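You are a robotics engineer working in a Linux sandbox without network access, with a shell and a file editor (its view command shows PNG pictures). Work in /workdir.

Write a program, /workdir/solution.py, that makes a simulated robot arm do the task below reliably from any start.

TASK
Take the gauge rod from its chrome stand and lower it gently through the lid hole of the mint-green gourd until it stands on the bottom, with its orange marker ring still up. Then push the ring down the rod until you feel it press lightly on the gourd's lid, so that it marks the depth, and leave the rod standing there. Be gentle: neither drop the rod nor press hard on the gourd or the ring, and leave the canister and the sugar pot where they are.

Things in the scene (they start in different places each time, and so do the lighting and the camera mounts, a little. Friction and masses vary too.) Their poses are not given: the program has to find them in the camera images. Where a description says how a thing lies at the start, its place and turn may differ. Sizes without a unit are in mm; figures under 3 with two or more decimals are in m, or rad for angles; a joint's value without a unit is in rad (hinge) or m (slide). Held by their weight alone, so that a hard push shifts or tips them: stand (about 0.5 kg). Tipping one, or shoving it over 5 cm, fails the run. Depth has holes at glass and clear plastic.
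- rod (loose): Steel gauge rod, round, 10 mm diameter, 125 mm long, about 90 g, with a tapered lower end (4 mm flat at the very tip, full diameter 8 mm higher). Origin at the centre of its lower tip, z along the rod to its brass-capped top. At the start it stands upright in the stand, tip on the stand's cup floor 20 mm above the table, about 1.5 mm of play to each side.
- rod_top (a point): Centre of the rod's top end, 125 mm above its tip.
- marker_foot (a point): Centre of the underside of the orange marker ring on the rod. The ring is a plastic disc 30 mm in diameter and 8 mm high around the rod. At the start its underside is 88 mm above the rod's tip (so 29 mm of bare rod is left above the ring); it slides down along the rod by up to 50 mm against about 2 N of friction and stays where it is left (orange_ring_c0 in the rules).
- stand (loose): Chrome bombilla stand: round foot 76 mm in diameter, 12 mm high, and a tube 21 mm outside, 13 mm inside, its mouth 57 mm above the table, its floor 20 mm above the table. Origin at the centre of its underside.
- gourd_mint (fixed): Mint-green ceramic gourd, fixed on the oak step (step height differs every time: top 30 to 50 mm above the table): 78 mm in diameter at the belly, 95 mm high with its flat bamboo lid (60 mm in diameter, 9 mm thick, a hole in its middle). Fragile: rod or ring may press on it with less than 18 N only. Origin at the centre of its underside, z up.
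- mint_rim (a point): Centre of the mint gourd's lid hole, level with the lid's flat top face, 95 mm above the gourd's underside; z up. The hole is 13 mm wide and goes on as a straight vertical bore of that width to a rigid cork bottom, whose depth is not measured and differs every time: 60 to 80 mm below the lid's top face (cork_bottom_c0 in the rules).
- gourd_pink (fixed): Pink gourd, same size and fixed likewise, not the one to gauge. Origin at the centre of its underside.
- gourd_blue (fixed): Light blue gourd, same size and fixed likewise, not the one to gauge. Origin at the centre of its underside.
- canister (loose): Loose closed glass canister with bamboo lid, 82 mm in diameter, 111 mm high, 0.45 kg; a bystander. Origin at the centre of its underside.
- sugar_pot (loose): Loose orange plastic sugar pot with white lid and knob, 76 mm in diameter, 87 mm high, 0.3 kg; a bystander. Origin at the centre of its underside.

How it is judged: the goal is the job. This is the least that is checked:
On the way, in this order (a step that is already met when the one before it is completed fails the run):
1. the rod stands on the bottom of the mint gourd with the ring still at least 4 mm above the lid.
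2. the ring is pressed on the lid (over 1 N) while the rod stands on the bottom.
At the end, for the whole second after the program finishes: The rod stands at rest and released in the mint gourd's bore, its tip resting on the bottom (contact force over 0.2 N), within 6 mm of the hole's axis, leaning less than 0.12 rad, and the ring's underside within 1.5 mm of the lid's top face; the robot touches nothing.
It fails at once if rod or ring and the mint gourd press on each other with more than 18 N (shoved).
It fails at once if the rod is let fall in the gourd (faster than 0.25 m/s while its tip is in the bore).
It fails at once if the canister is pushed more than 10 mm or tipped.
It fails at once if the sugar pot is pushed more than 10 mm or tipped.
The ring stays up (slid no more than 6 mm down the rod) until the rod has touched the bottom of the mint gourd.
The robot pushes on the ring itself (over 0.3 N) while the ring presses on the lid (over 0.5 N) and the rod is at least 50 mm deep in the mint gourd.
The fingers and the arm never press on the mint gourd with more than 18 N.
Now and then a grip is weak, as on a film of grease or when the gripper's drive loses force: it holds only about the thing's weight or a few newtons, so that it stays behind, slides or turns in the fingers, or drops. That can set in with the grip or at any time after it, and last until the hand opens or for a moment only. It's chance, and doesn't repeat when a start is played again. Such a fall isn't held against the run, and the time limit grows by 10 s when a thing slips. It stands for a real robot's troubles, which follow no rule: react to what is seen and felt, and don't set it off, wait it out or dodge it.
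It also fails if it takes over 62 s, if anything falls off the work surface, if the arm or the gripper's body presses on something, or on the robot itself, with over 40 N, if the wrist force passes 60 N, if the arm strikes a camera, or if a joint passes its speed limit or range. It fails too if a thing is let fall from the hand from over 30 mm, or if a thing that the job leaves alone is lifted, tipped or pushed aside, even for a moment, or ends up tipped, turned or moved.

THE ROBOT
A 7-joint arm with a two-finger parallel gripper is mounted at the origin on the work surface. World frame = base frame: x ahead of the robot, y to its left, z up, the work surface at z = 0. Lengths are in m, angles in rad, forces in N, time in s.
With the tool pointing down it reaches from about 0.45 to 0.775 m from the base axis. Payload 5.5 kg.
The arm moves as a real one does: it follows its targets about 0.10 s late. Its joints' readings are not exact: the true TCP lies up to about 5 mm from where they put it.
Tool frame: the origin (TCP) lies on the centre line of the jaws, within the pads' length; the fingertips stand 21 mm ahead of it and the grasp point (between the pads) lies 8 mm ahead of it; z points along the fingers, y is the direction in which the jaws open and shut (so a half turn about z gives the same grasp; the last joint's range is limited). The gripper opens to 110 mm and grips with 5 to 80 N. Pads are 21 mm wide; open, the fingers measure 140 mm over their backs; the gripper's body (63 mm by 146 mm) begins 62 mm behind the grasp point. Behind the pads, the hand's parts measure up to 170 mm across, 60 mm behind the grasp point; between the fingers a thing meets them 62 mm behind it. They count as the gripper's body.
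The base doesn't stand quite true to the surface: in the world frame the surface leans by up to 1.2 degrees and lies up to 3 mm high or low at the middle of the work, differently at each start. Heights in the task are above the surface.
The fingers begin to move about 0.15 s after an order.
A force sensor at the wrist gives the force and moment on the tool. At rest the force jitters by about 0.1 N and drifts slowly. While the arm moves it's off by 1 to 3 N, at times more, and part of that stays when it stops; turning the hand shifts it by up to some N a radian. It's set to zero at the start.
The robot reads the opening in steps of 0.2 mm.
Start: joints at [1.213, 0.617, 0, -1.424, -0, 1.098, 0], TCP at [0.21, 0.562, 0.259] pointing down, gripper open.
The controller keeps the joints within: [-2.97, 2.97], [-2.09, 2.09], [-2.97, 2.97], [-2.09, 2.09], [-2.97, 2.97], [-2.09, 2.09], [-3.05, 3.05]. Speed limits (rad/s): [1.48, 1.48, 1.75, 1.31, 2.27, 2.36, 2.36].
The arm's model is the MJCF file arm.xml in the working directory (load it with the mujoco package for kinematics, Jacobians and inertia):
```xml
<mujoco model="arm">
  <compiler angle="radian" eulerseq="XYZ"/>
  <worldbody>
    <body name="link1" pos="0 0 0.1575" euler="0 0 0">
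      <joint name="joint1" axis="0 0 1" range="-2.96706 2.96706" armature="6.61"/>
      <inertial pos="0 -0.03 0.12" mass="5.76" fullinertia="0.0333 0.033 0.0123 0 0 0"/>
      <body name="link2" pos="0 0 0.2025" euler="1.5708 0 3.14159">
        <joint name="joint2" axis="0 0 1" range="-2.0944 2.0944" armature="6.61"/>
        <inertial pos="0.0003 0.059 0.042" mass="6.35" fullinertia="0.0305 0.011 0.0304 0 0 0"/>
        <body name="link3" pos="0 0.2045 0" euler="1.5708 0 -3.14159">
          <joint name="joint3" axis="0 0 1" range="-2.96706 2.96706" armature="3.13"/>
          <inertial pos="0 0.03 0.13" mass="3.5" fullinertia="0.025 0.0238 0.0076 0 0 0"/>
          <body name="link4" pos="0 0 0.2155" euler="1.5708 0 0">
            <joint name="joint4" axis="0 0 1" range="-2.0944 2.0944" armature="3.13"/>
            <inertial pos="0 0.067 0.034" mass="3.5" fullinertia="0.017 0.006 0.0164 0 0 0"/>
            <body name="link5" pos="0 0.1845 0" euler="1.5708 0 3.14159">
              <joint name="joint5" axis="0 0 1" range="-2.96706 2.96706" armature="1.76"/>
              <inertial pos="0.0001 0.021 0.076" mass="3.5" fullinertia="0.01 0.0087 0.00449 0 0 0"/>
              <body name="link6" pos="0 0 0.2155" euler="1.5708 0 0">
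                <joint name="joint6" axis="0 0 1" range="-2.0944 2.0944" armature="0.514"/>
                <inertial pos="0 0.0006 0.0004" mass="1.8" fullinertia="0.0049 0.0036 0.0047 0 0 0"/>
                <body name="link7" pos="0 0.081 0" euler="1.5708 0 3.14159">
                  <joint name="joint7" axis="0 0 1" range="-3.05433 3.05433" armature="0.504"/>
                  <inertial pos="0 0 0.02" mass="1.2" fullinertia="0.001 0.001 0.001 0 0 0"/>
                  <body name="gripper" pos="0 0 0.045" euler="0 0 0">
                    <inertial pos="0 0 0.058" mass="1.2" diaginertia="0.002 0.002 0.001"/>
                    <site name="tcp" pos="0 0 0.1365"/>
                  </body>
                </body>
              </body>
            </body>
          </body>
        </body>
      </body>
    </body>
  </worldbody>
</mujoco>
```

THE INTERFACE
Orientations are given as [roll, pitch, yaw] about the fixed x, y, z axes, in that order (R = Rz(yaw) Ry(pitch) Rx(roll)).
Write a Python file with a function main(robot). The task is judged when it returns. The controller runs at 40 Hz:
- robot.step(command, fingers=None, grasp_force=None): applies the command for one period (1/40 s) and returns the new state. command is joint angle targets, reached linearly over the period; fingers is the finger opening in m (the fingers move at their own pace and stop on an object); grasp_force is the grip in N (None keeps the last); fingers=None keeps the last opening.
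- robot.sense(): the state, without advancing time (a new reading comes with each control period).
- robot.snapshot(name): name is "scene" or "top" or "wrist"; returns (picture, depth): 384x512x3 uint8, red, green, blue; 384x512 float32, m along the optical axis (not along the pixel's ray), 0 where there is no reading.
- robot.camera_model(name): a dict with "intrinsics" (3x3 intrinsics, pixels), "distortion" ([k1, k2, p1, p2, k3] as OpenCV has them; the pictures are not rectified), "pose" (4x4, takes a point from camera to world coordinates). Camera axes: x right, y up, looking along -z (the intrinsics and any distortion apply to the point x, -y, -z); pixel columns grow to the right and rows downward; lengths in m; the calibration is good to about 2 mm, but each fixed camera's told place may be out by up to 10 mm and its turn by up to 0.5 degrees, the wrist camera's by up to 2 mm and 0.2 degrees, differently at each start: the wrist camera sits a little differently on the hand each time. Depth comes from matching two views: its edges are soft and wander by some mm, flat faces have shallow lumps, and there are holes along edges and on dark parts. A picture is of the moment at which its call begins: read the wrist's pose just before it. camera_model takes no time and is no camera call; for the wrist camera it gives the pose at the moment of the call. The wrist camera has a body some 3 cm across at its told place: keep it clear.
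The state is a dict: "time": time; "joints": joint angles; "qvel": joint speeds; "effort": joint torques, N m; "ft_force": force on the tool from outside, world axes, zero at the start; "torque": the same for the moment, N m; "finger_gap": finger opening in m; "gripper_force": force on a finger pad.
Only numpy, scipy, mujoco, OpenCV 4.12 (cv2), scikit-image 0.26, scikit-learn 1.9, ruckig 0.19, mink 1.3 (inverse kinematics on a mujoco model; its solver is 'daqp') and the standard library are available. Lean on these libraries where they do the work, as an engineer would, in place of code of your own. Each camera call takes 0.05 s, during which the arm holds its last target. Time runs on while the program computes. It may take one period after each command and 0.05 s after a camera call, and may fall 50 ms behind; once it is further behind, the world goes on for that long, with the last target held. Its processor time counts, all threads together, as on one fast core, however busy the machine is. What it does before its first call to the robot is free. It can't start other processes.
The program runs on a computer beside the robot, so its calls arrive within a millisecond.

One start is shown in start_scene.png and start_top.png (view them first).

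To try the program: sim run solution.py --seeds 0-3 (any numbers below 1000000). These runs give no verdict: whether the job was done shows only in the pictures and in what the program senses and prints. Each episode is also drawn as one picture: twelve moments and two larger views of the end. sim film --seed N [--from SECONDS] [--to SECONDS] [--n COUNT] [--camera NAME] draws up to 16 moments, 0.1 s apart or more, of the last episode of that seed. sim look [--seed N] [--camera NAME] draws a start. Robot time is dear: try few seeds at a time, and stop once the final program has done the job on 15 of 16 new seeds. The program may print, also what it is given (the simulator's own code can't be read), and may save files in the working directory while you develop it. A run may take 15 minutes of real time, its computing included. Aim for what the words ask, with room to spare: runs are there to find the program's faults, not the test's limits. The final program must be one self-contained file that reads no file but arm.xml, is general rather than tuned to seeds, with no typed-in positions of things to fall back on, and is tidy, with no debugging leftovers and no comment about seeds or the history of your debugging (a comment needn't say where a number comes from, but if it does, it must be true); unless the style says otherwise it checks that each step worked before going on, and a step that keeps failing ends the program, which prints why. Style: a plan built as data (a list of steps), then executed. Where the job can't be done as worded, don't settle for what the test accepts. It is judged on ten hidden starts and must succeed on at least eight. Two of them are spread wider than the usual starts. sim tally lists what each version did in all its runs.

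View /workdir/start_scene.png

View /workdir/start_top.png

```bash
cd /workdir; ls -la; sim --help; sim run --help; sim look --help; nproc
```

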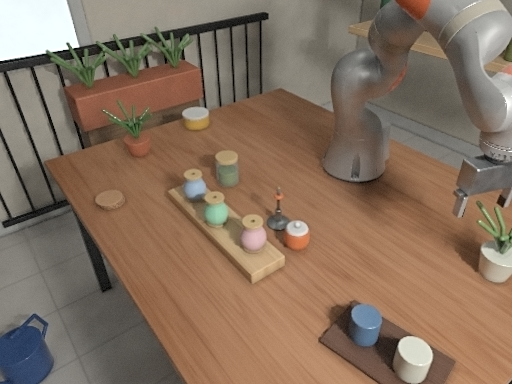

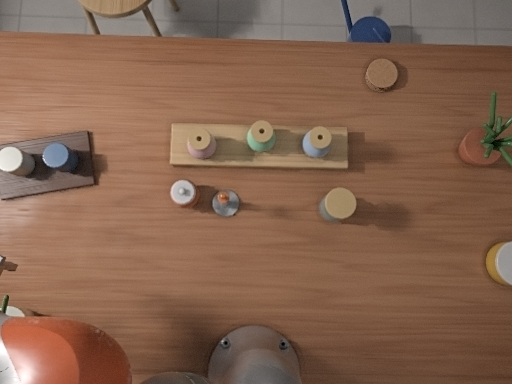

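```text
total 532
drwxr-xr-x  3 agent agent   4096 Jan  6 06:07 .
drwxr-xr-x 23 root  root    4096 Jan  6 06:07 ..
-rw-r--r--  1 agent agent   2241 Jan  1  1970 arm.xml
drwxr-xr-x  2 agent agent   4096 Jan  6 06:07 pics
-rw-r--r--  1 agent agent 284697 Jan  1  1970 start_scene.png
-rw-r--r--  1 agent agent 237717 Jan  1  1970 start_top.png
usage: sim [-h] {run,look,film,tally} ...

positional arguments:
  {run,look,film,tally}

options:
  -h, --help            show this help message and exit
usage: sim run [-h] [--seeds SEEDS] [--film] program

positional arguments:
  program

options:
  -h, --help     show this help message and exit
  --seeds SEEDS
  --film
usage: sim look [-h] [--seed SEED] [--camera CAMERA]

options:
  -h, --help       show this help message and exit
  --seed SEED
  --camera CAMERA
4
```

```bash
cd /workdir; for s in 1 2 3 4 5 6 7 8; do sim look --seed $s --camera top; done; sim look --seed 1 --camera wrist; ls pics; sim tally
```

```bash
cd /workdir; mkdir -p dev; cat > dev/probe0.py <<'E'
import numpy as np, pickle, time
def main(robot):
    s=robot.sense(); print(s)
    d={'s':s}
    for n in ['scene','top','wrist']:
        d[n]=(robot.snapshot(n),robot.camera_model(n)); print(n,d[n][1])
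    pickle.dump(d,open('dev/p0_%d.pkl'%(time.time()*1000),'wb'))
E
sim run dev/probe0.py --seeds 0; ls dev pics
```

```text
picture: /workdir/pics/look_1.png
picture: /workdir/pics/look_2.png
picture: /workdir/pics/look_3.png
picture: /workdir/pics/look_4.png
picture: /workdir/pics/look_5.png
picture: /workdir/pics/look_6.png
picture: /workdir/pics/look_7.png
picture: /workdir/pics/look_8.png
picture: /workdir/pics/look_9.png
look_1.png
look_2.png
look_3.png
look_4.png
look_5.png
look_6.png
look_7.png
look_8.png
look_9.png
no runs yet
```

```text
seed 0: ran (1.45 s)
  peaks (forces smoothed over 0.04 s; joint_speed as a share of its limit): {'wrist_N': 0.03, 'joint_speed': 0.0}
  printed:
    {'time': 0.0, 'joints': array([ 1.21299488e+00,  6.17297364e-01,  9.73359029e-06, -1.42439768e+00,
           -6.02148641e-08,  1.09828606e+00,  9.46499252e-06]), 'qvel': array([-0.00120054, -0.00051922, -0.00109738, -0.0001164 ,  0.0004639 ,
            0.0014581 ,  0.00018032]), 'effort': array([-3.29186951e-01, -6.07781855e+01, -5.64564378e-01,  2.44980641e+01,
           -6.38568111e-01,  3.16226459e-02,  5.24611125e-02]), 'ft_force': array([0., 0., 0.]), 'torque': array([-0.00159974, -0.00103477, -0.00240626]), 'gripper_force': 0.0, 'finger_gap': 0.110432}
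    scene {'intrinsics': array([[412.22413656,   0.        , 256.09592814],
           [  0.        , 412.22413656, 189.13627016],
           [  0.        ,   0.        ,   1.        ]]), 'distortion': array([0.04571892, 0.        , 0.        , 0.        , 0.        ]), 'pose': array([[-0.82350613, -0.32765524,  0.46311953,  1.09453494],
           [ 0.56701893, -0.50141301,  0.65350939,  0.88159176],
           [ 0.01808838,  0.80076653,  0.59870341,  0.90560617],
           [ 0.        ,  0.        ,  0.        ,  1.        ]])}
    top {'intrinsics': array([[441.31093425,   0.        , 258.23899951],
           [  0.        , 441.31093425, 190.826187  ],
           [  0.        ,   0.        ,   1.        ]]), 'distortion': array([0.01891918, 0.        , 0.        , 0.        , 0.        ]), 'pose': array([[-0.01014712,  0.98464271, -0.17428644,  0.295596  ],
           [-0.99990212, -0.01167032, -0.00771699, -0.02129712],
           [-0.00963246,  0.17419108,  0.98466476,  1.23642437],
           [ 0.        ,  0.        ,  0.        ,  1.        ]])}
    wrist {'intrinsics': array([[353.23263365,   0.        , 255.2302314 ],
           [  0.        , 353.23263365, 191.66208698],
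           [  0.        ,   0.        ,   1.        ]]), 'distortion': array([0.00154123, 0.        , 0.        , 0.        , 0.        ]), 'pose': array([[ 9.36597140e-01,  3.33640745e-01,  1.07096458e-01,
             2.50351212e-01],
           [-3.50407149e-01,  8.91086996e-01,  2.88407342e-01,
             6.33749405e-01],
           [ 7.92179129e-04, -3.07648857e-01,  9.51499634e-01,
             3.75443075e-01],
           [ 0.00000000e+00,  0.00000000e+00,  0.00000000e+00,
             1.00000000e+00]])}
1 run
dev:
p0_1799215734834.pkl
probe0.py

pics:
look_1.png
look_2.png
look_3.png
look_4.png
look_5.png
look_6.png
look_7.png
look_8.png
look_9.png
```

```bash
cd /workdir; python -c "
import cv2,numpy as np
I=[cv2.imread(f'pics/look_{i}.png') for i in range(1,10)]
print([i.shape for i in I])
I=[cv2.resize(i,(512,384)) for i in I]
cv2.imwrite('dev/m.png',np.vstack([np.hstack(I[i:i+3]) for i in (0,3,6)]))
import pickle,glob,mujoco
d=pickle.load(open(glob.glob('dev/p0*')[0],'rb'))
m=mujoco.MjModel.from_xml_path('arm.xml');D=mujoco.MjData(m);D.qpos[:]=d['s']['joints'];mujoco.mj_forward(m,D)
T=np.eye(4);T[:3,:3]=D.site_xmat[0].reshape(3,3);T[:3,3]=D.site_xpos[0]
np.set_printoptions(precision=4,suppress=True);print(T);print(np.linalg.inv(T)@d['wrist'][1]['pose'])
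R=[]
for n in ['scene','top','wrist']:
    (c,z),_=d[n]; lo,hi=np.percentile(z[z>0],[2,80]); v=cv2.applyColorMap(np.clip((z-lo)/(hi-lo)*255,0,255).astype('uint8'),cv2.COLORMAP_TURBO); v[z==0]=0
    R.append(np.vstack([c[...,::-1],v]))
cv2.imwrite('dev/n.png',np.hstack(R))
"
```

View /workdir/dev/m.png

View /workdir/dev/n.png

```text
[(384, 512, 3), (384, 512, 3), (384, 512, 3), (384, 512, 3), (384, 512, 3), (384, 512, 3), (384, 512, 3), (384, 512, 3), (384, 512, 3)]
[[-0.3502 -0.9367  0.0006  0.2101]
 [-0.9367  0.3502  0.0015  0.562 ]
 [-0.0016  0.     -1.      0.2585]
 [ 0.      0.      0.      1.    ]]
[[ 0.0002 -0.951  -0.3092 -0.0815]
 [-1.     -0.0004  0.0007 -0.0126]
 [-0.0008  0.3092 -0.951  -0.1168]
 [ 0.      0.      0.      1.    ]]
```

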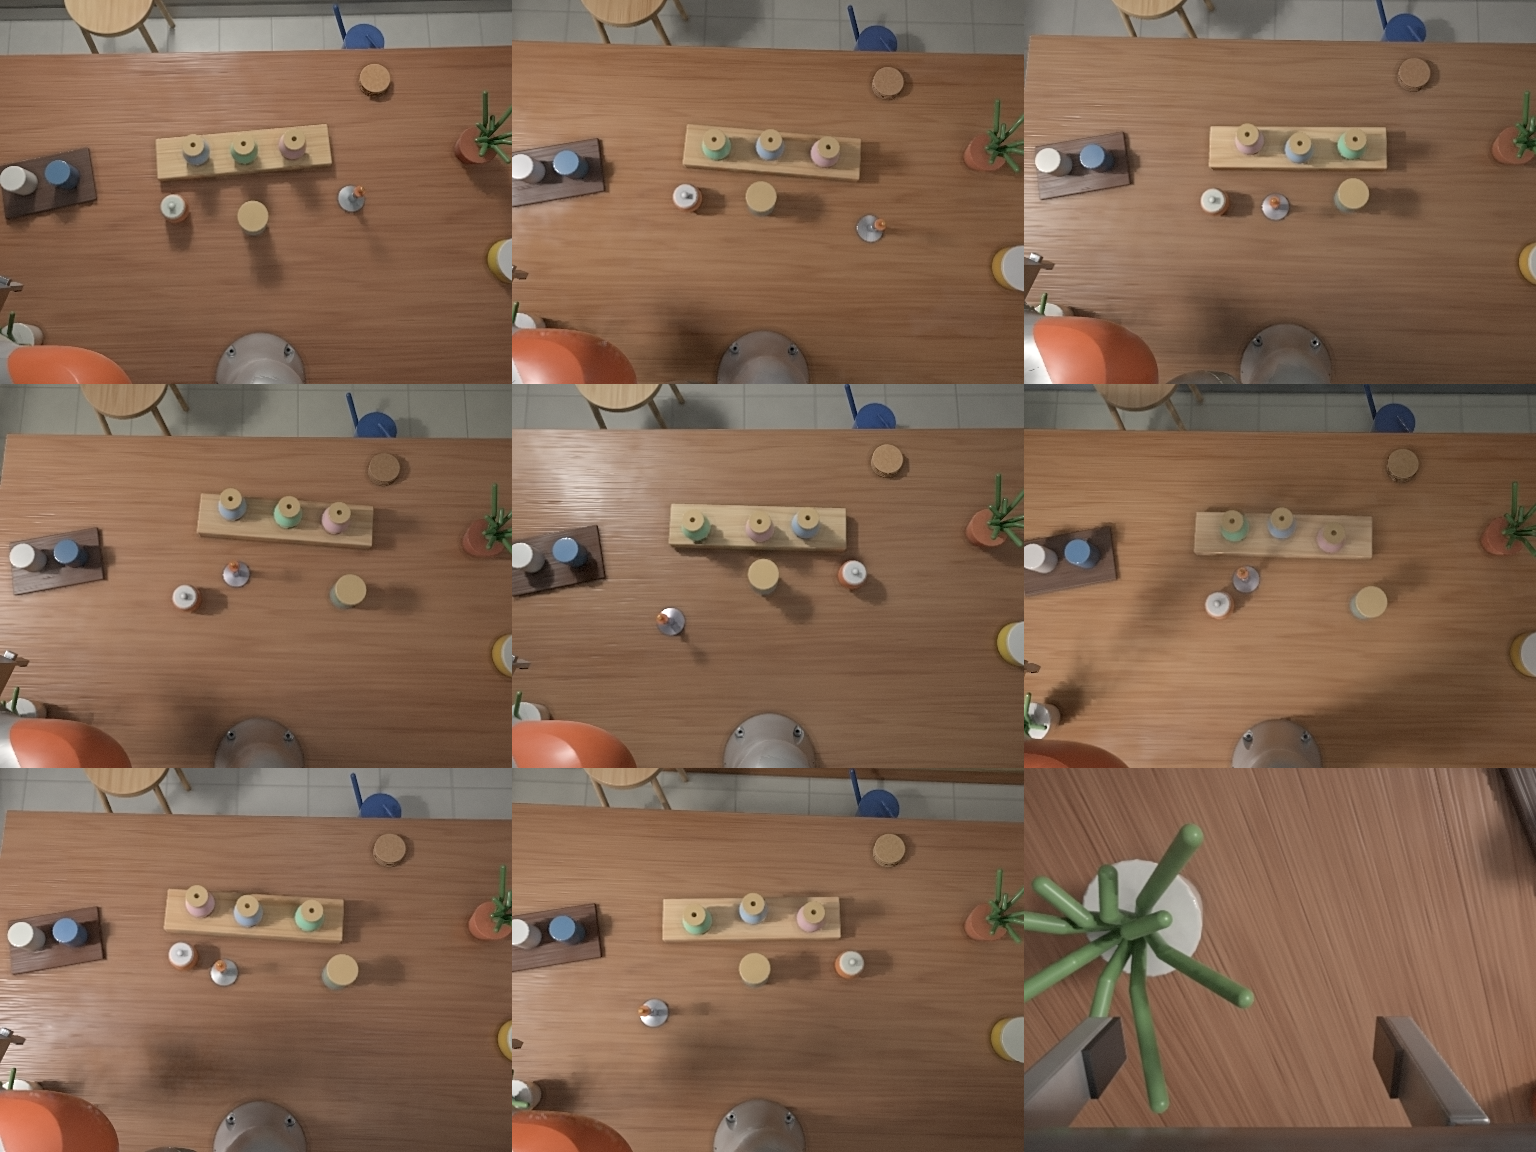

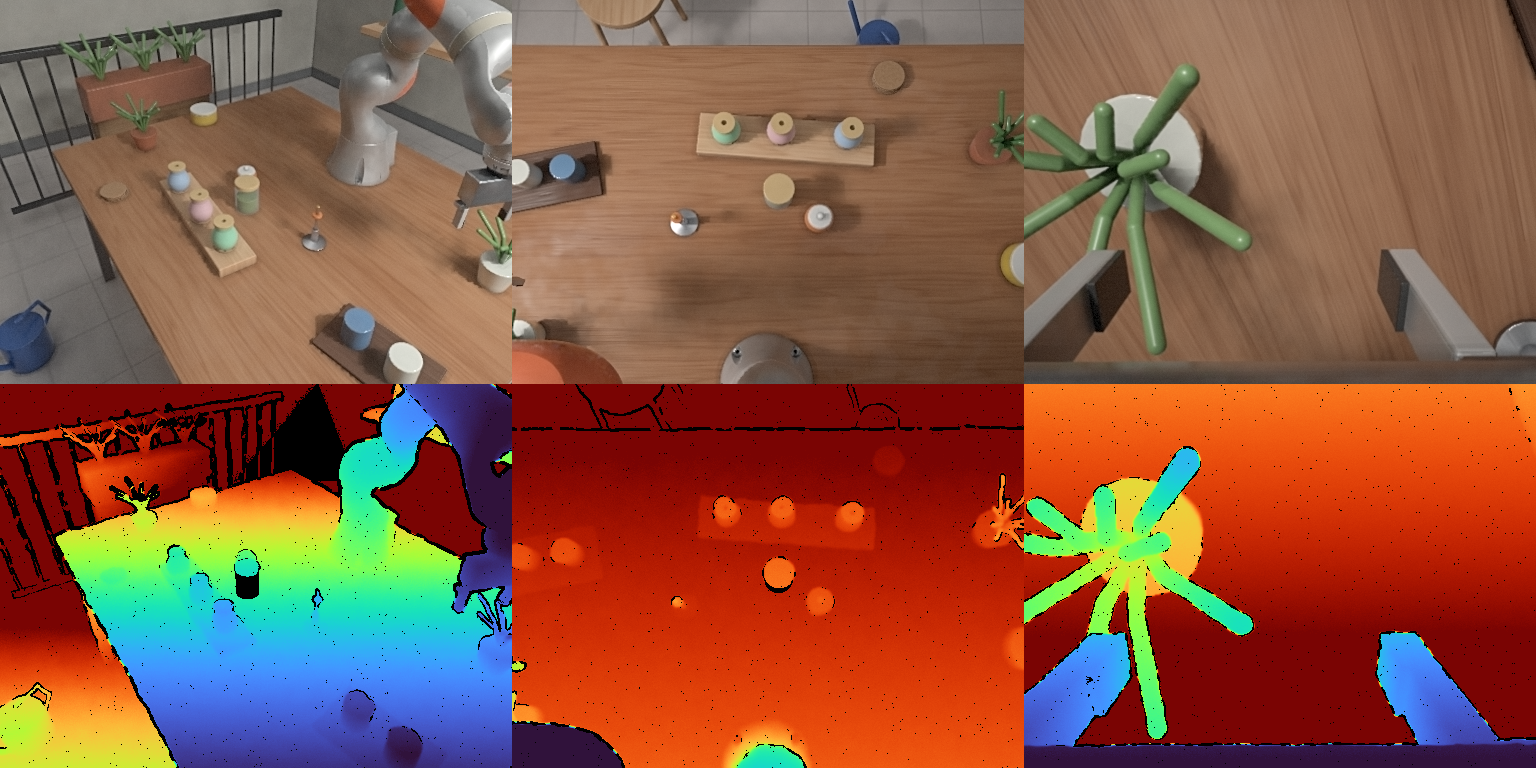

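```bash
cd /workdir; cat > dev/a.py <<'E'
import cv2,numpy as np,pickle,glob
np.set_printoptions(precision=4,suppress=True,linewidth=200)
d=pickle.load(open(glob.glob('dev/p0*')[0],'rb'))
def cloud(n):
    (c,z),m=d[n]
    uv=np.stack(np.meshgrid(np.arange(512),np.arange(384)),-1).reshape(-1,1,2).astype(float)
    r=cv2.undistortPoints(uv,m['intrinsics'],m['distortion']).reshape(384,512,2)
    P=np.dstack([r[...,0]*z,-r[...,1]*z,-z])@m['pose'][:3,:3].T+m['pose'][:3,3]
    return c,P,z
c,P,z=cloud('top')
h=cv2.cvtColor(c,cv2.COLOR_RGB2HSV)
print((P[210:226,156:174,2]*1000).astype(int))
for k in range(3): print(h[210:226,156:174,k])
print(P[218,164],h[138,214],P[138,214],P[122,212],h[225,310],h[250,250])
I=[cv2.imread(f'pics/look_{i}.png') for i in range(1,9)]
pos=[(355,195),(363,226),(251,205),(235,188),(155,236),(220,192),(222,202),(138,244)]
cv2.imwrite('dev/m.png',np.vstack([np.hstack([cv2.resize(I[i][pos[i][1]-20:pos[i][1]+20,pos[i][0]-20:pos[i][0]+20],None,fx=7,fy=7,interpolation=0) for i in r]) for r in (range(4),range(4,8))]))
E
python dev/a.py
```

View /workdir/dev/m.png

```text
[[   6    5   12    9    6    6    5    9   11    5   11   13   14   10   11   15   16   12]
 [   8    8    9    8    9    8   14   20   26   20   19   18   13   14   16   19   13   11]
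 [   9   10    9    6   11   13 1236 1236 1236 1236 1236 1236   36   21   15   16   18   14]
 [   9    9    7    7   18 1236 1236   96  109  106   97   94 1236   42   17   18   21   16]
 [   7    2    7   18 1236 1236 1236  133  132  127  124  121  101 1236   36   21   20   17]
 [   9   12   15 1236 1236 1236  139  148  140  132  128  122  119 1236 1236   32   23   17]
 [  10   10   13 1236 1236  140  149  150  148  138  131  125  124  120   91   50   24   20]
 [  12   12   23 1236  107  136  147  147  147  142  129  122  126  121  103   67   30   26]
 [  11    8   25 1236  107  131  139  141  145  134  131  125  128 1236  108   74   47   31]
 [  14   13   24 1236   96  120  128  134  132  130  124  124  124  117  104   78   56   43]
 [  15   12   18 1236   81  103  120  125  123  130  125  125  123  109   91   67   60   49]
 [  10   14   11   29   52   81  101  123  118  122  122  120  108   92   78   68   59   57]
 [   9   10   14   16   28   55   78   95   99  102  100   95   91   76   70   65   56   49]
 [  17   10    9   16   16   29   44   57   65   59   54   57 1236   59   62   54   50   48]
 [   8   14   10   11   17   19   26   32   32   30   29   28   29   39   43   47   40   33]
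 [   9   11   11   10   16   16   21   22   25   16   22   19   24   21   31   30   29   28]]
[[ 12  12  12  12  12  12  12  12  12  12  12  12  11  11  10  11  11  10]
 [ 12  12  12  12  12  12  12  12  12  11  11  11  10  10   9  10  12  10]
 [ 12  12  12  12  12  13  12  12  12  12  11  11  11  10   9  11   6   8]
 [ 12  12  12  13  13  13  13  12  12  11  11  11  10  10  10   9   6   0]
 [ 12  12  13  13  14  14  14  13  13  12  11  11  11  11  10   9  10   0]
 [ 12  12  13  14  14  15  15  14  13  12  12  11  11  10  11  11   8   0]
 [ 12  13  13  14  15  15  15  14  13  12  11  11  11  10  10   9   7   0]
 [ 12  12  13  14  14  15  14  14  13  12  12  11  11  11  10  10   8   0]
 [ 12  12  13  13  13  14  14  13  13  12  12  11  11  11  10   9   8   6]
 [ 12  12  12  12  12  13  13  12  12  12  11  11  11  10  10  10   6   0]
 [ 12  12  11  12  12  12  12  12  12  12  11  11  11  10  10   8   7   0]
 [ 12  12  11  11  11  11  11  11  11  11  11  11  11  10   9   6   0 170]
 [ 12  11  11  14  30  12  11  11  11  11  11  10  10  10   8   4 173 150]
 [ 12  11  11  30   0  30  21  13  10  11  11  10  10   8   7   0 165 150]
 [ 12  12  11  30   0   0  30  30  30   0   0   0   7   8   0 165 135 135]
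 [ 12  12  11   0   0   0   0  30   0   0   0   0   0 170 165 150 120 120]]
[[110 112 111 113 115 116 117 116 116 108 103  88  70  55  45  39  39  36]
 [115 117 119 123 126 131 128 130 132 127 108  84  60  43  30  24  20  19]
 [115 116 121 125 128 133 127 123 122 117 109  91  67  43  27  16  10   8]
 [119 119 127 132 132 127 130 128 123 119 116 106  86  56  34  20  10   4]
 [123 128 136 138 131 132 140 143 140 136 125 116 101  74  44  26  12   4]
 [127 136 136 125 117 123 128 144 163 151 139 130 115  95  59  32  16   4]
 [127 138 136 109 101 119 121 134 185 172 151 141 121 107  77  40  18   6]
 [122 132 136 116 107 114 133 157 195 195 166 143 125 113  90  50  24   9]
 [121 128 123 118 128 127 151 173 199 186 162 146 121 112  82  47  27  12]
 [122 125 121 114 124 136 146 154 155 157 149 141 123 105  71  36  24   9]
 [120 124 108  95 109 124 135 139 144 139 132 122 113 114  72  38  21   7]
 [118 119  88  64  70 103 113 119 123 122 117 108 108 106  58  28  16   7]
 [110 109  69  36   9  48  75  98 103 104 105 108 103  71  37  16   9   5]
 [105 101  56  12   0   3  19  38  46  46  44  42  54  37  18   8   4   5]
 [104  99  49   1   0   0   2   3   2   0   0   0  14  12   8   4   4   5]
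 [107 101  52   0   0   0   0   1   0   0   0   0   0   4   3   2   4   4]]
[[165 164 165 165 164 163 163 161 152 146 134 128 131 129 129 124 124 126]
 [158 157 157 156 156 154 157 153 141 133 130 133 135 135 134 128 125 123]
 [159 161 158 159 161 161 173 179 171 164 147 137 138 135 133 127 123 124]
 [157 158 155 158 166 181 183 187 189 180 165 147 136 137 135 126 124 120]
 [151 151 152 159 177 184 177 173 175 172 171 161 144 138 139 129 124 120]
 [148 146 156 181 205 204 197 175 155 162 167 159 149 132 135 134 126 123]
 [150 146 159 217 247 215 211 190 138 147 159 157 156 133 122 127 125 119]
 [157 153 163 204 235 229 196 166 132 131 149 161 159 136 116 118 117 113]
 [156 155 174 198 196 205 176 153 132 140 154 161 166 141 127 131 104 108]
 [151 151 167 192 191 185 178 171 171 166 168 163 160 141 140 156 105 111]
 [147 142 167 201 192 183 179 182 177 182 181 178 160 119 121 129 107 110]
 [141 133 173 238 242 183 181 186 184 182 181 172 139 103 115 126  96 116]
 [141 129 181 255 255 255 207 171 173 169 156 130 106 107 125 131 109 112]
 [146 129 188 255 255 255 255 255 255 250 246 218 128 124 129 125 117 111]
 [144 126 192 255 255 255 255 255 255 255 255 255 240 167 125 121 116 109]
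 [140 124 181 255 255 255 255 255 255 255 255 255 255 215 165 138 130 123]]
[0.4229 0.2223 0.1453] [ 66  56 168] [0.6424 0.1047 0.0972] [0.6781 0.1074 0.1237] [ 15  14 188] [ 12 123 131]
```

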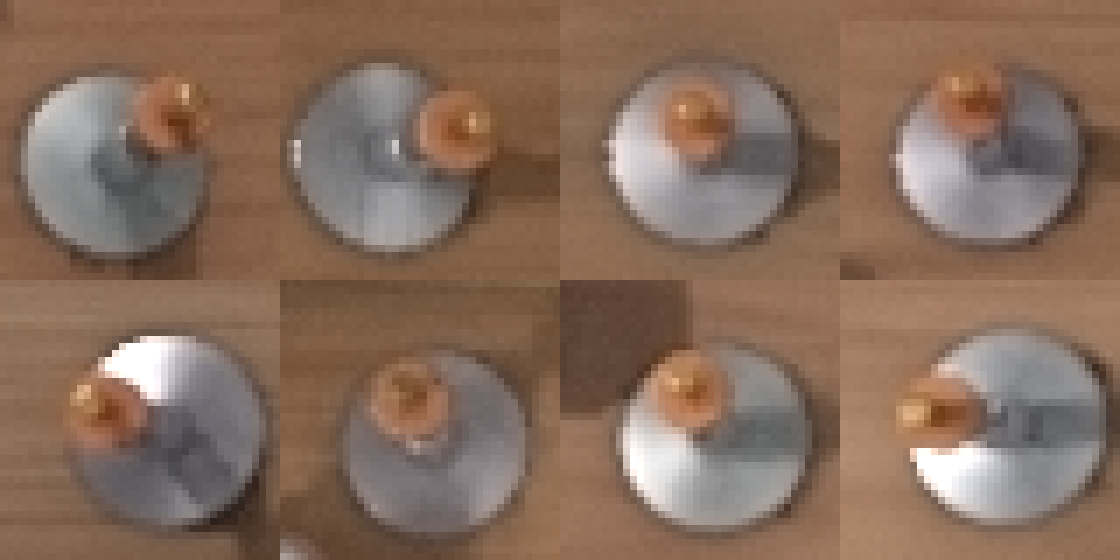

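```bash
cd /workdir; cat > dev/base.py <<'E'
import cv2
import mink
import mujoco
import numpy as np
import ruckig
from scipy import ndimage, optimize
from scipy.spatial.transform import Rotation

DT = 1 / 40
UP = np.array([0.0, 0.0, 1.0])
JOINT_SPEED = np.array([1.48, 1.48, 1.75, 1.31, 2.27, 2.36, 2.36])
JOINT_RANGE = np.array([2.97, 2.09, 2.97, 2.09, 2.97, 2.09, 3.05])

class StepFailed(Exception): pass

def unit(v): return v / np.linalg.norm(v)
def pose(rotation, position):
    t = np.eye(4); t[:3, :3], t[:3, 3] = rotation, position
    return t
def apply(t, p): return p @ t[:3, :3].T + t[:3, 3]
def hand_down(position, up=UP):
    x = -np.array([position[0], position[1], 0.0]); x = unit(x - up * (x @ up))
    return np.column_stack([x, np.cross(-up, x), -up])

def profile(distance, speed, accel):
    """Jerk-limited samples, one per period, from zero to `distance`."""
    n = len(distance)
    inp, traj = ruckig.InputParameter(n), ruckig.Trajectory(n)
    inp.current_position, inp.target_position = [0.0] * n, list(distance)
    inp.max_velocity, inp.max_acceleration = list(speed), list(accel)
    inp.max_jerk = [8 * a for a in accel]
    inp.synchronization = ruckig.Synchronization.Phase
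    ruckig.Ruckig(n).calculate(inp, traj)
    times = np.arange(1, int(traj.duration / DT) + 2) * DT
    return np.array([traj.at_time(min(t, traj.duration))[0] for t in times])

class Arm:
    def __init__(self, robot):
        self.robot = robot
        self.model = mujoco.MjModel.from_xml_path("arm.xml")
        self.config = mink.Configuration(self.model)
        self.task = mink.FrameTask("tcp", "site", position_cost=1.0, orientation_cost=0.3, lm_damping=1e-3)
        self.limits = [mink.ConfigurationLimit(self.model, min_distance_from_limits=0.04)]
        self.state = robot.sense()
        self.q = np.array(self.state["joints"])
        self.target = self.fk(self.q)
    def fk(self, q):
        self.config.update(q)
        return self.config.get_transform_frame_to_world("tcp", "site").as_matrix()
    def ik(self, goal, q):
        self.config.update(q)
        self.task.set_target(mink.SE3.from_matrix(goal))
        for _ in range(60):
            if np.linalg.norm(self.task.compute_error(self.config)) < 2e-6:
                return self.config.q
            v = mink.solve_ik(self.config, [self.task], 1.0, "daqp", damping=1e-6, limits=self.limits)
            self.config.integrate_inplace(v * min(1, 0.3 / max(np.abs(v).max(), 1e-9)), 1.0)
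        raise StepFailed("pose out of reach")
    @property
    def tcp(self): return self.fk(self.state["joints"])
    def step(self, q=None, **hand):
        if q is not None: self.q = q
        self.state = self.robot.step(self.q, **hand)
        return self.state
    def wait(self, t, **hand):
        for _ in range(round(t / DT)): self.step(**hand)
    def servo(self, goal):
        self.target = goal
        return self.step(self.ik(goal, self.q))
    def swing(self, goal):
        q0 = self.q; q1 = self.ik(goal, q0)
        for d in profile(q1 - q0, 0.7 * JOINT_SPEED, [3.0] * 7): self.step(q0 + d)
        self.target = goal
    def line(self, goal, speed=0.3, accel=1.0):
        a = self.target
        shift = goal[:3, 3] - a[:3, 3]
        turn = Rotation.from_matrix(goal[:3, :3] @ a[:3, :3].T).as_rotvec()
        L = max(np.linalg.norm(shift), 0.3 * np.linalg.norm(turn), 1e-6)
        for s in profile([L], [speed], [accel])[:, 0] / L:
            self.servo(pose(Rotation.from_rotvec(s * turn).as_matrix() @ a[:3, :3], a[:3, 3] + s * shift))

class View:
    def __init__(self, rgb, depth, model):
        self.rgb, self.depth = rgb, depth
        self.k, self.dist, self.pose = np.array(model["intrinsics"]), np.array(model["distortion"]), np.array(model["pose"])
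        self.hsv = cv2.cvtColor(rgb, cv2.COLOR_RGB2HSV)
        h, w = depth.shape
        uv = np.stack(np.meshgrid(np.arange(w), np.arange(h)), -1).astype(np.float32)
        self.origin = self.pose[:3, 3]
        self.points = self.origin + self.rays(uv) * depth[..., None]
        self.valid = depth > 0
    def rays(self, uv):
        r = cv2.undistortPoints(uv.reshape(-1, 1, 2), self.k, self.dist).reshape(uv.shape)
        return np.stack([r[..., 0], -r[..., 1], -np.ones(uv.shape[:-1])], -1) @ self.pose[:3, :3].T
    def project(self, p):
        c = (p - self.origin) @ self.pose[:3, :3] * [1, -1, -1]
        return cv2.projectPoints(c.reshape(-1, 3), np.zeros(3), np.zeros(3), self.k, self.dist)[0].reshape(p.shape[:-1] + (2,))

def fit_plane(p, tol):
    a = np.column_stack([p[:, :2], np.ones(len(p))])
    c = np.array([0, 0, np.median(p[:, 2])])
    for t in (4 * tol, 2 * tol, tol, tol):
        k = np.abs(a @ c - p[:, 2]) < t
        c = np.linalg.lstsq(a[k], p[k, 2], rcond=None)[0]
    return c

def coarse(v):
    p = v.points; r = np.hypot(p[..., 0], p[..., 1])
    work = v.valid & (r > 0.3) & (r < 0.88) & (p[..., 0] > 0.2) & (np.abs(p[..., 1]) < 0.5)
    c = fit_plane(p[work & (np.abs(p[..., 2]) < 0.04)][::7], 0.005)
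    h = p[..., 2] - p[..., :2] @ c[:2] - c[2]
    lab, n = ndimage.label(work & (h > 0.075))
    rods, gourds = [], []
    for i in range(1, n + 1):
        m = lab == i
        if m.sum() < 15: continue
        q = p[m]; top = np.percentile(h[m], 80); cen = np.median(q[h[m] > top - 0.015], 0)
        rad = np.percentile(np.linalg.norm(q[:, :2] - cen[:2], axis=1), 90)
        mint = (m & (v.hsv[..., 0] > 50) & (v.hsv[..., 0] < 90) & (v.hsv[..., 1] > 30)).sum()
        print(i, m.sum(), cen.round(3), round(top, 3), round(rad, 3), mint)
        if rad < 0.022 and 0.09 < top < 0.16: rods.append((m.sum(), cen))
        if 0.025 < rad < 0.05 and 0.11 < top < 0.16: gourds.append((mint, cen, top))
    return c, max(rods, key=lambda x: x[0])[1], max(gourds, key=lambda x: x[0])[1:]
E
cat > dev/rec.py <<'E'
import pickle, time, numpy as np
class Rec:
    def __init__(s, r): s.r=r; s.log=[]; s.shots=[]; s.f=None; s.cm={}
    def step(s,q,fingers=None,grasp_force=None):
        st=s.r.step(q,fingers=fingers,grasp_force=grasp_force); s.log.append(dict(st,cmd=np.array(q))); return st
    def sense(s): return s.r.sense()
    def camera_model(s,n): s.cm[n]=s.r.camera_model(n); return s.cm[n]
    def snapshot(s,n):
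        st=s.r.sense(); m=s.r.camera_model(n); o=s.r.snapshot(n); s.shots.append((n,st,m,o[0],o[1])); return o
    def save(s,tag):
        fn='dev/%s_%d.pkl'%(tag,time.time()*1000%1e9); pickle.dump((s.log,s.shots),open(fn,'wb')); print('saved',fn)
E
cat > dev/p1_body.py <<'E'
def shot(r,n):
    m=r.camera_model(n); return View(*r.snapshot(n),m)
def run(r):
    arm=Arm(r); v=shot(r,'top'); shot(r,'scene'); c,rod,(g,gh)=coarse(v); print(c,rod,g,gh,r.sense()['time'])
    arm.step(fingers=0.04)
    T=arm.target.copy(); T[2,3]=0.32; arm.line(T)
    G=np.array([g[0],g[1],gh+0.145])
    arm.swing(pose(hand_down(G),G+[0,0,0.02])); arm.wait(0.4); shot(r,'wrist')
    arm.line(pose(hand_down(G),G-[0,0,0.07])); arm.wait(0.4); shot(r,'wrist')
    arm.line(pose(hand_down(G),G))
    R=np.array([rod[0],rod[1],0.21]); arm.line(pose(hand_down(R),R)); arm.wait(0.4); v=shot(r,'wrist')
    p=v.points; m=v.valid&(np.linalg.norm(p[...,:2]-rod[:2],axis=2)<0.035)&(p[...,2]>0.1)&(p[...,2]<0.16)
    q=p[m]; zt=np.percentile(q[:,2],98); top=np.median(q[q[:,2]>zt-0.003],0); print('top',top)
    Rm=hand_down(R)
    arm.line(pose(Rm,top+[0,0,0.035])); arm.wait(0.3); shot(r,'wrist')
    arm.line(pose(Rm,top+[0,0,-0.002]),0.1); arm.wait(0.3); shot(r,'wrist')
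    arm.wait(0.9,fingers=0.0,grasp_force=40); shot(r,'wrist')
    arm.line(pose(Rm,top+[0,0,0.05]),0.08); arm.wait(0.4); shot(r,'wrist')
    arm.line(pose(Rm,[top[0],top[1],G[2]])); arm.wait(0.4); shot(r,'wrist')
    arm.line(pose(hand_down(G),G)); arm.wait(0.4); shot(r,'wrist')
    for sp in (0.005,0.02,0.04):
        arm.line(pose(hand_down(G),G+[0,0,sp*1.2]),sp,0.3); arm.wait(0.5)
        arm.line(pose(hand_down(G),G),sp,0.3); arm.wait(0.5)
    # drop test data: release low over the table
    D=np.array([0.45,0.0 if abs(rod[1])>0.12 else -0.15,G[2]]); D[0]=0.40
    arm.line(pose(hand_down(D),D)); arm.wait(2.5,fingers=0.04); shot(r,'wrist'); shot(r,'top'); shot(r,'scene'); arm.wait(2); shot(r,'wrist')
def main(robot):
    r=Rec(robot)
    try: run(r)
    finally: r.save('p1')
E
cat dev/base.py dev/rec.py dev/p1_body.py > dev/probe1.py; sim run dev/probe1.py --seeds 1-2
```

```text
seed 1: ran (32.17 s)
  peaks (forces smoothed over 0.04 s; joint_speed as a share of its limit): {'wrist_N': 5.57, 'joint_speed': 0.72}
  printed:
    1 590 [ 0.624 -0.088  0.121] 0.128 0.034 0
    2 584 [0.61  0.044 0.122] 0.128 0.034 59
    3 607 [0.612 0.177 0.123] 0.128 0.034 0
    4 88 [ 0.481 -0.254  0.117] 0.126 0.017 0
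    9 51 [0.459 0.242 0.08 ] 0.084 0.011 0
    11 732 [0.421 0.024 0.11 ] 0.113 0.038 0
    [-0.01879518  0.00698254  0.00686947] [ 0.48051181 -0.25430322  0.11694985] [0.60975475 0.04418983 0.12178707] 0.1275016543287167 0.1
    top [ 0.48825005 -0.26823504  0.14891435]
    saved dev/p1_215968126.pkl
seed 2: ran (33.37 s)
  peaks (forces smoothed over 0.04 s; joint_speed as a share of its limit): {'wrist_N': 5.56, 'joint_speed': 0.72}
  printed:
    1 666 [0.624 0.138 0.15 ] 0.141 0.035 133
    2 622 [ 0.626 -0.007  0.147] 0.14 0.034 0
    3 667 [ 0.61  -0.158  0.145] 0.141 0.035 0
    4 684 [0.481 0.014 0.117] 0.112 0.037 0
    8 43 [0.486 0.216 0.09 ] 0.083 0.01 0
    13 81 [ 0.411 -0.294  0.12 ] 0.123 0.013 0
    14 1067 [0.205 0.244 0.72 ] 0.714 0.059 0
    [0.00728879 0.01546536 0.00363249] [ 0.41123104 -0.29434401  0.11952637] [0.62409628 0.13775361 0.15007729] 0.14082094080672566 0.1
    top [ 0.40515739 -0.30537133  0.14246208]
    saved dev/p1_215965562.pkl
seed 1 drawn, picture: /workdir/pics/film_3_1.png
seed 2 drawn, picture: /workdir/pics/film_3_2.png
2 run
```

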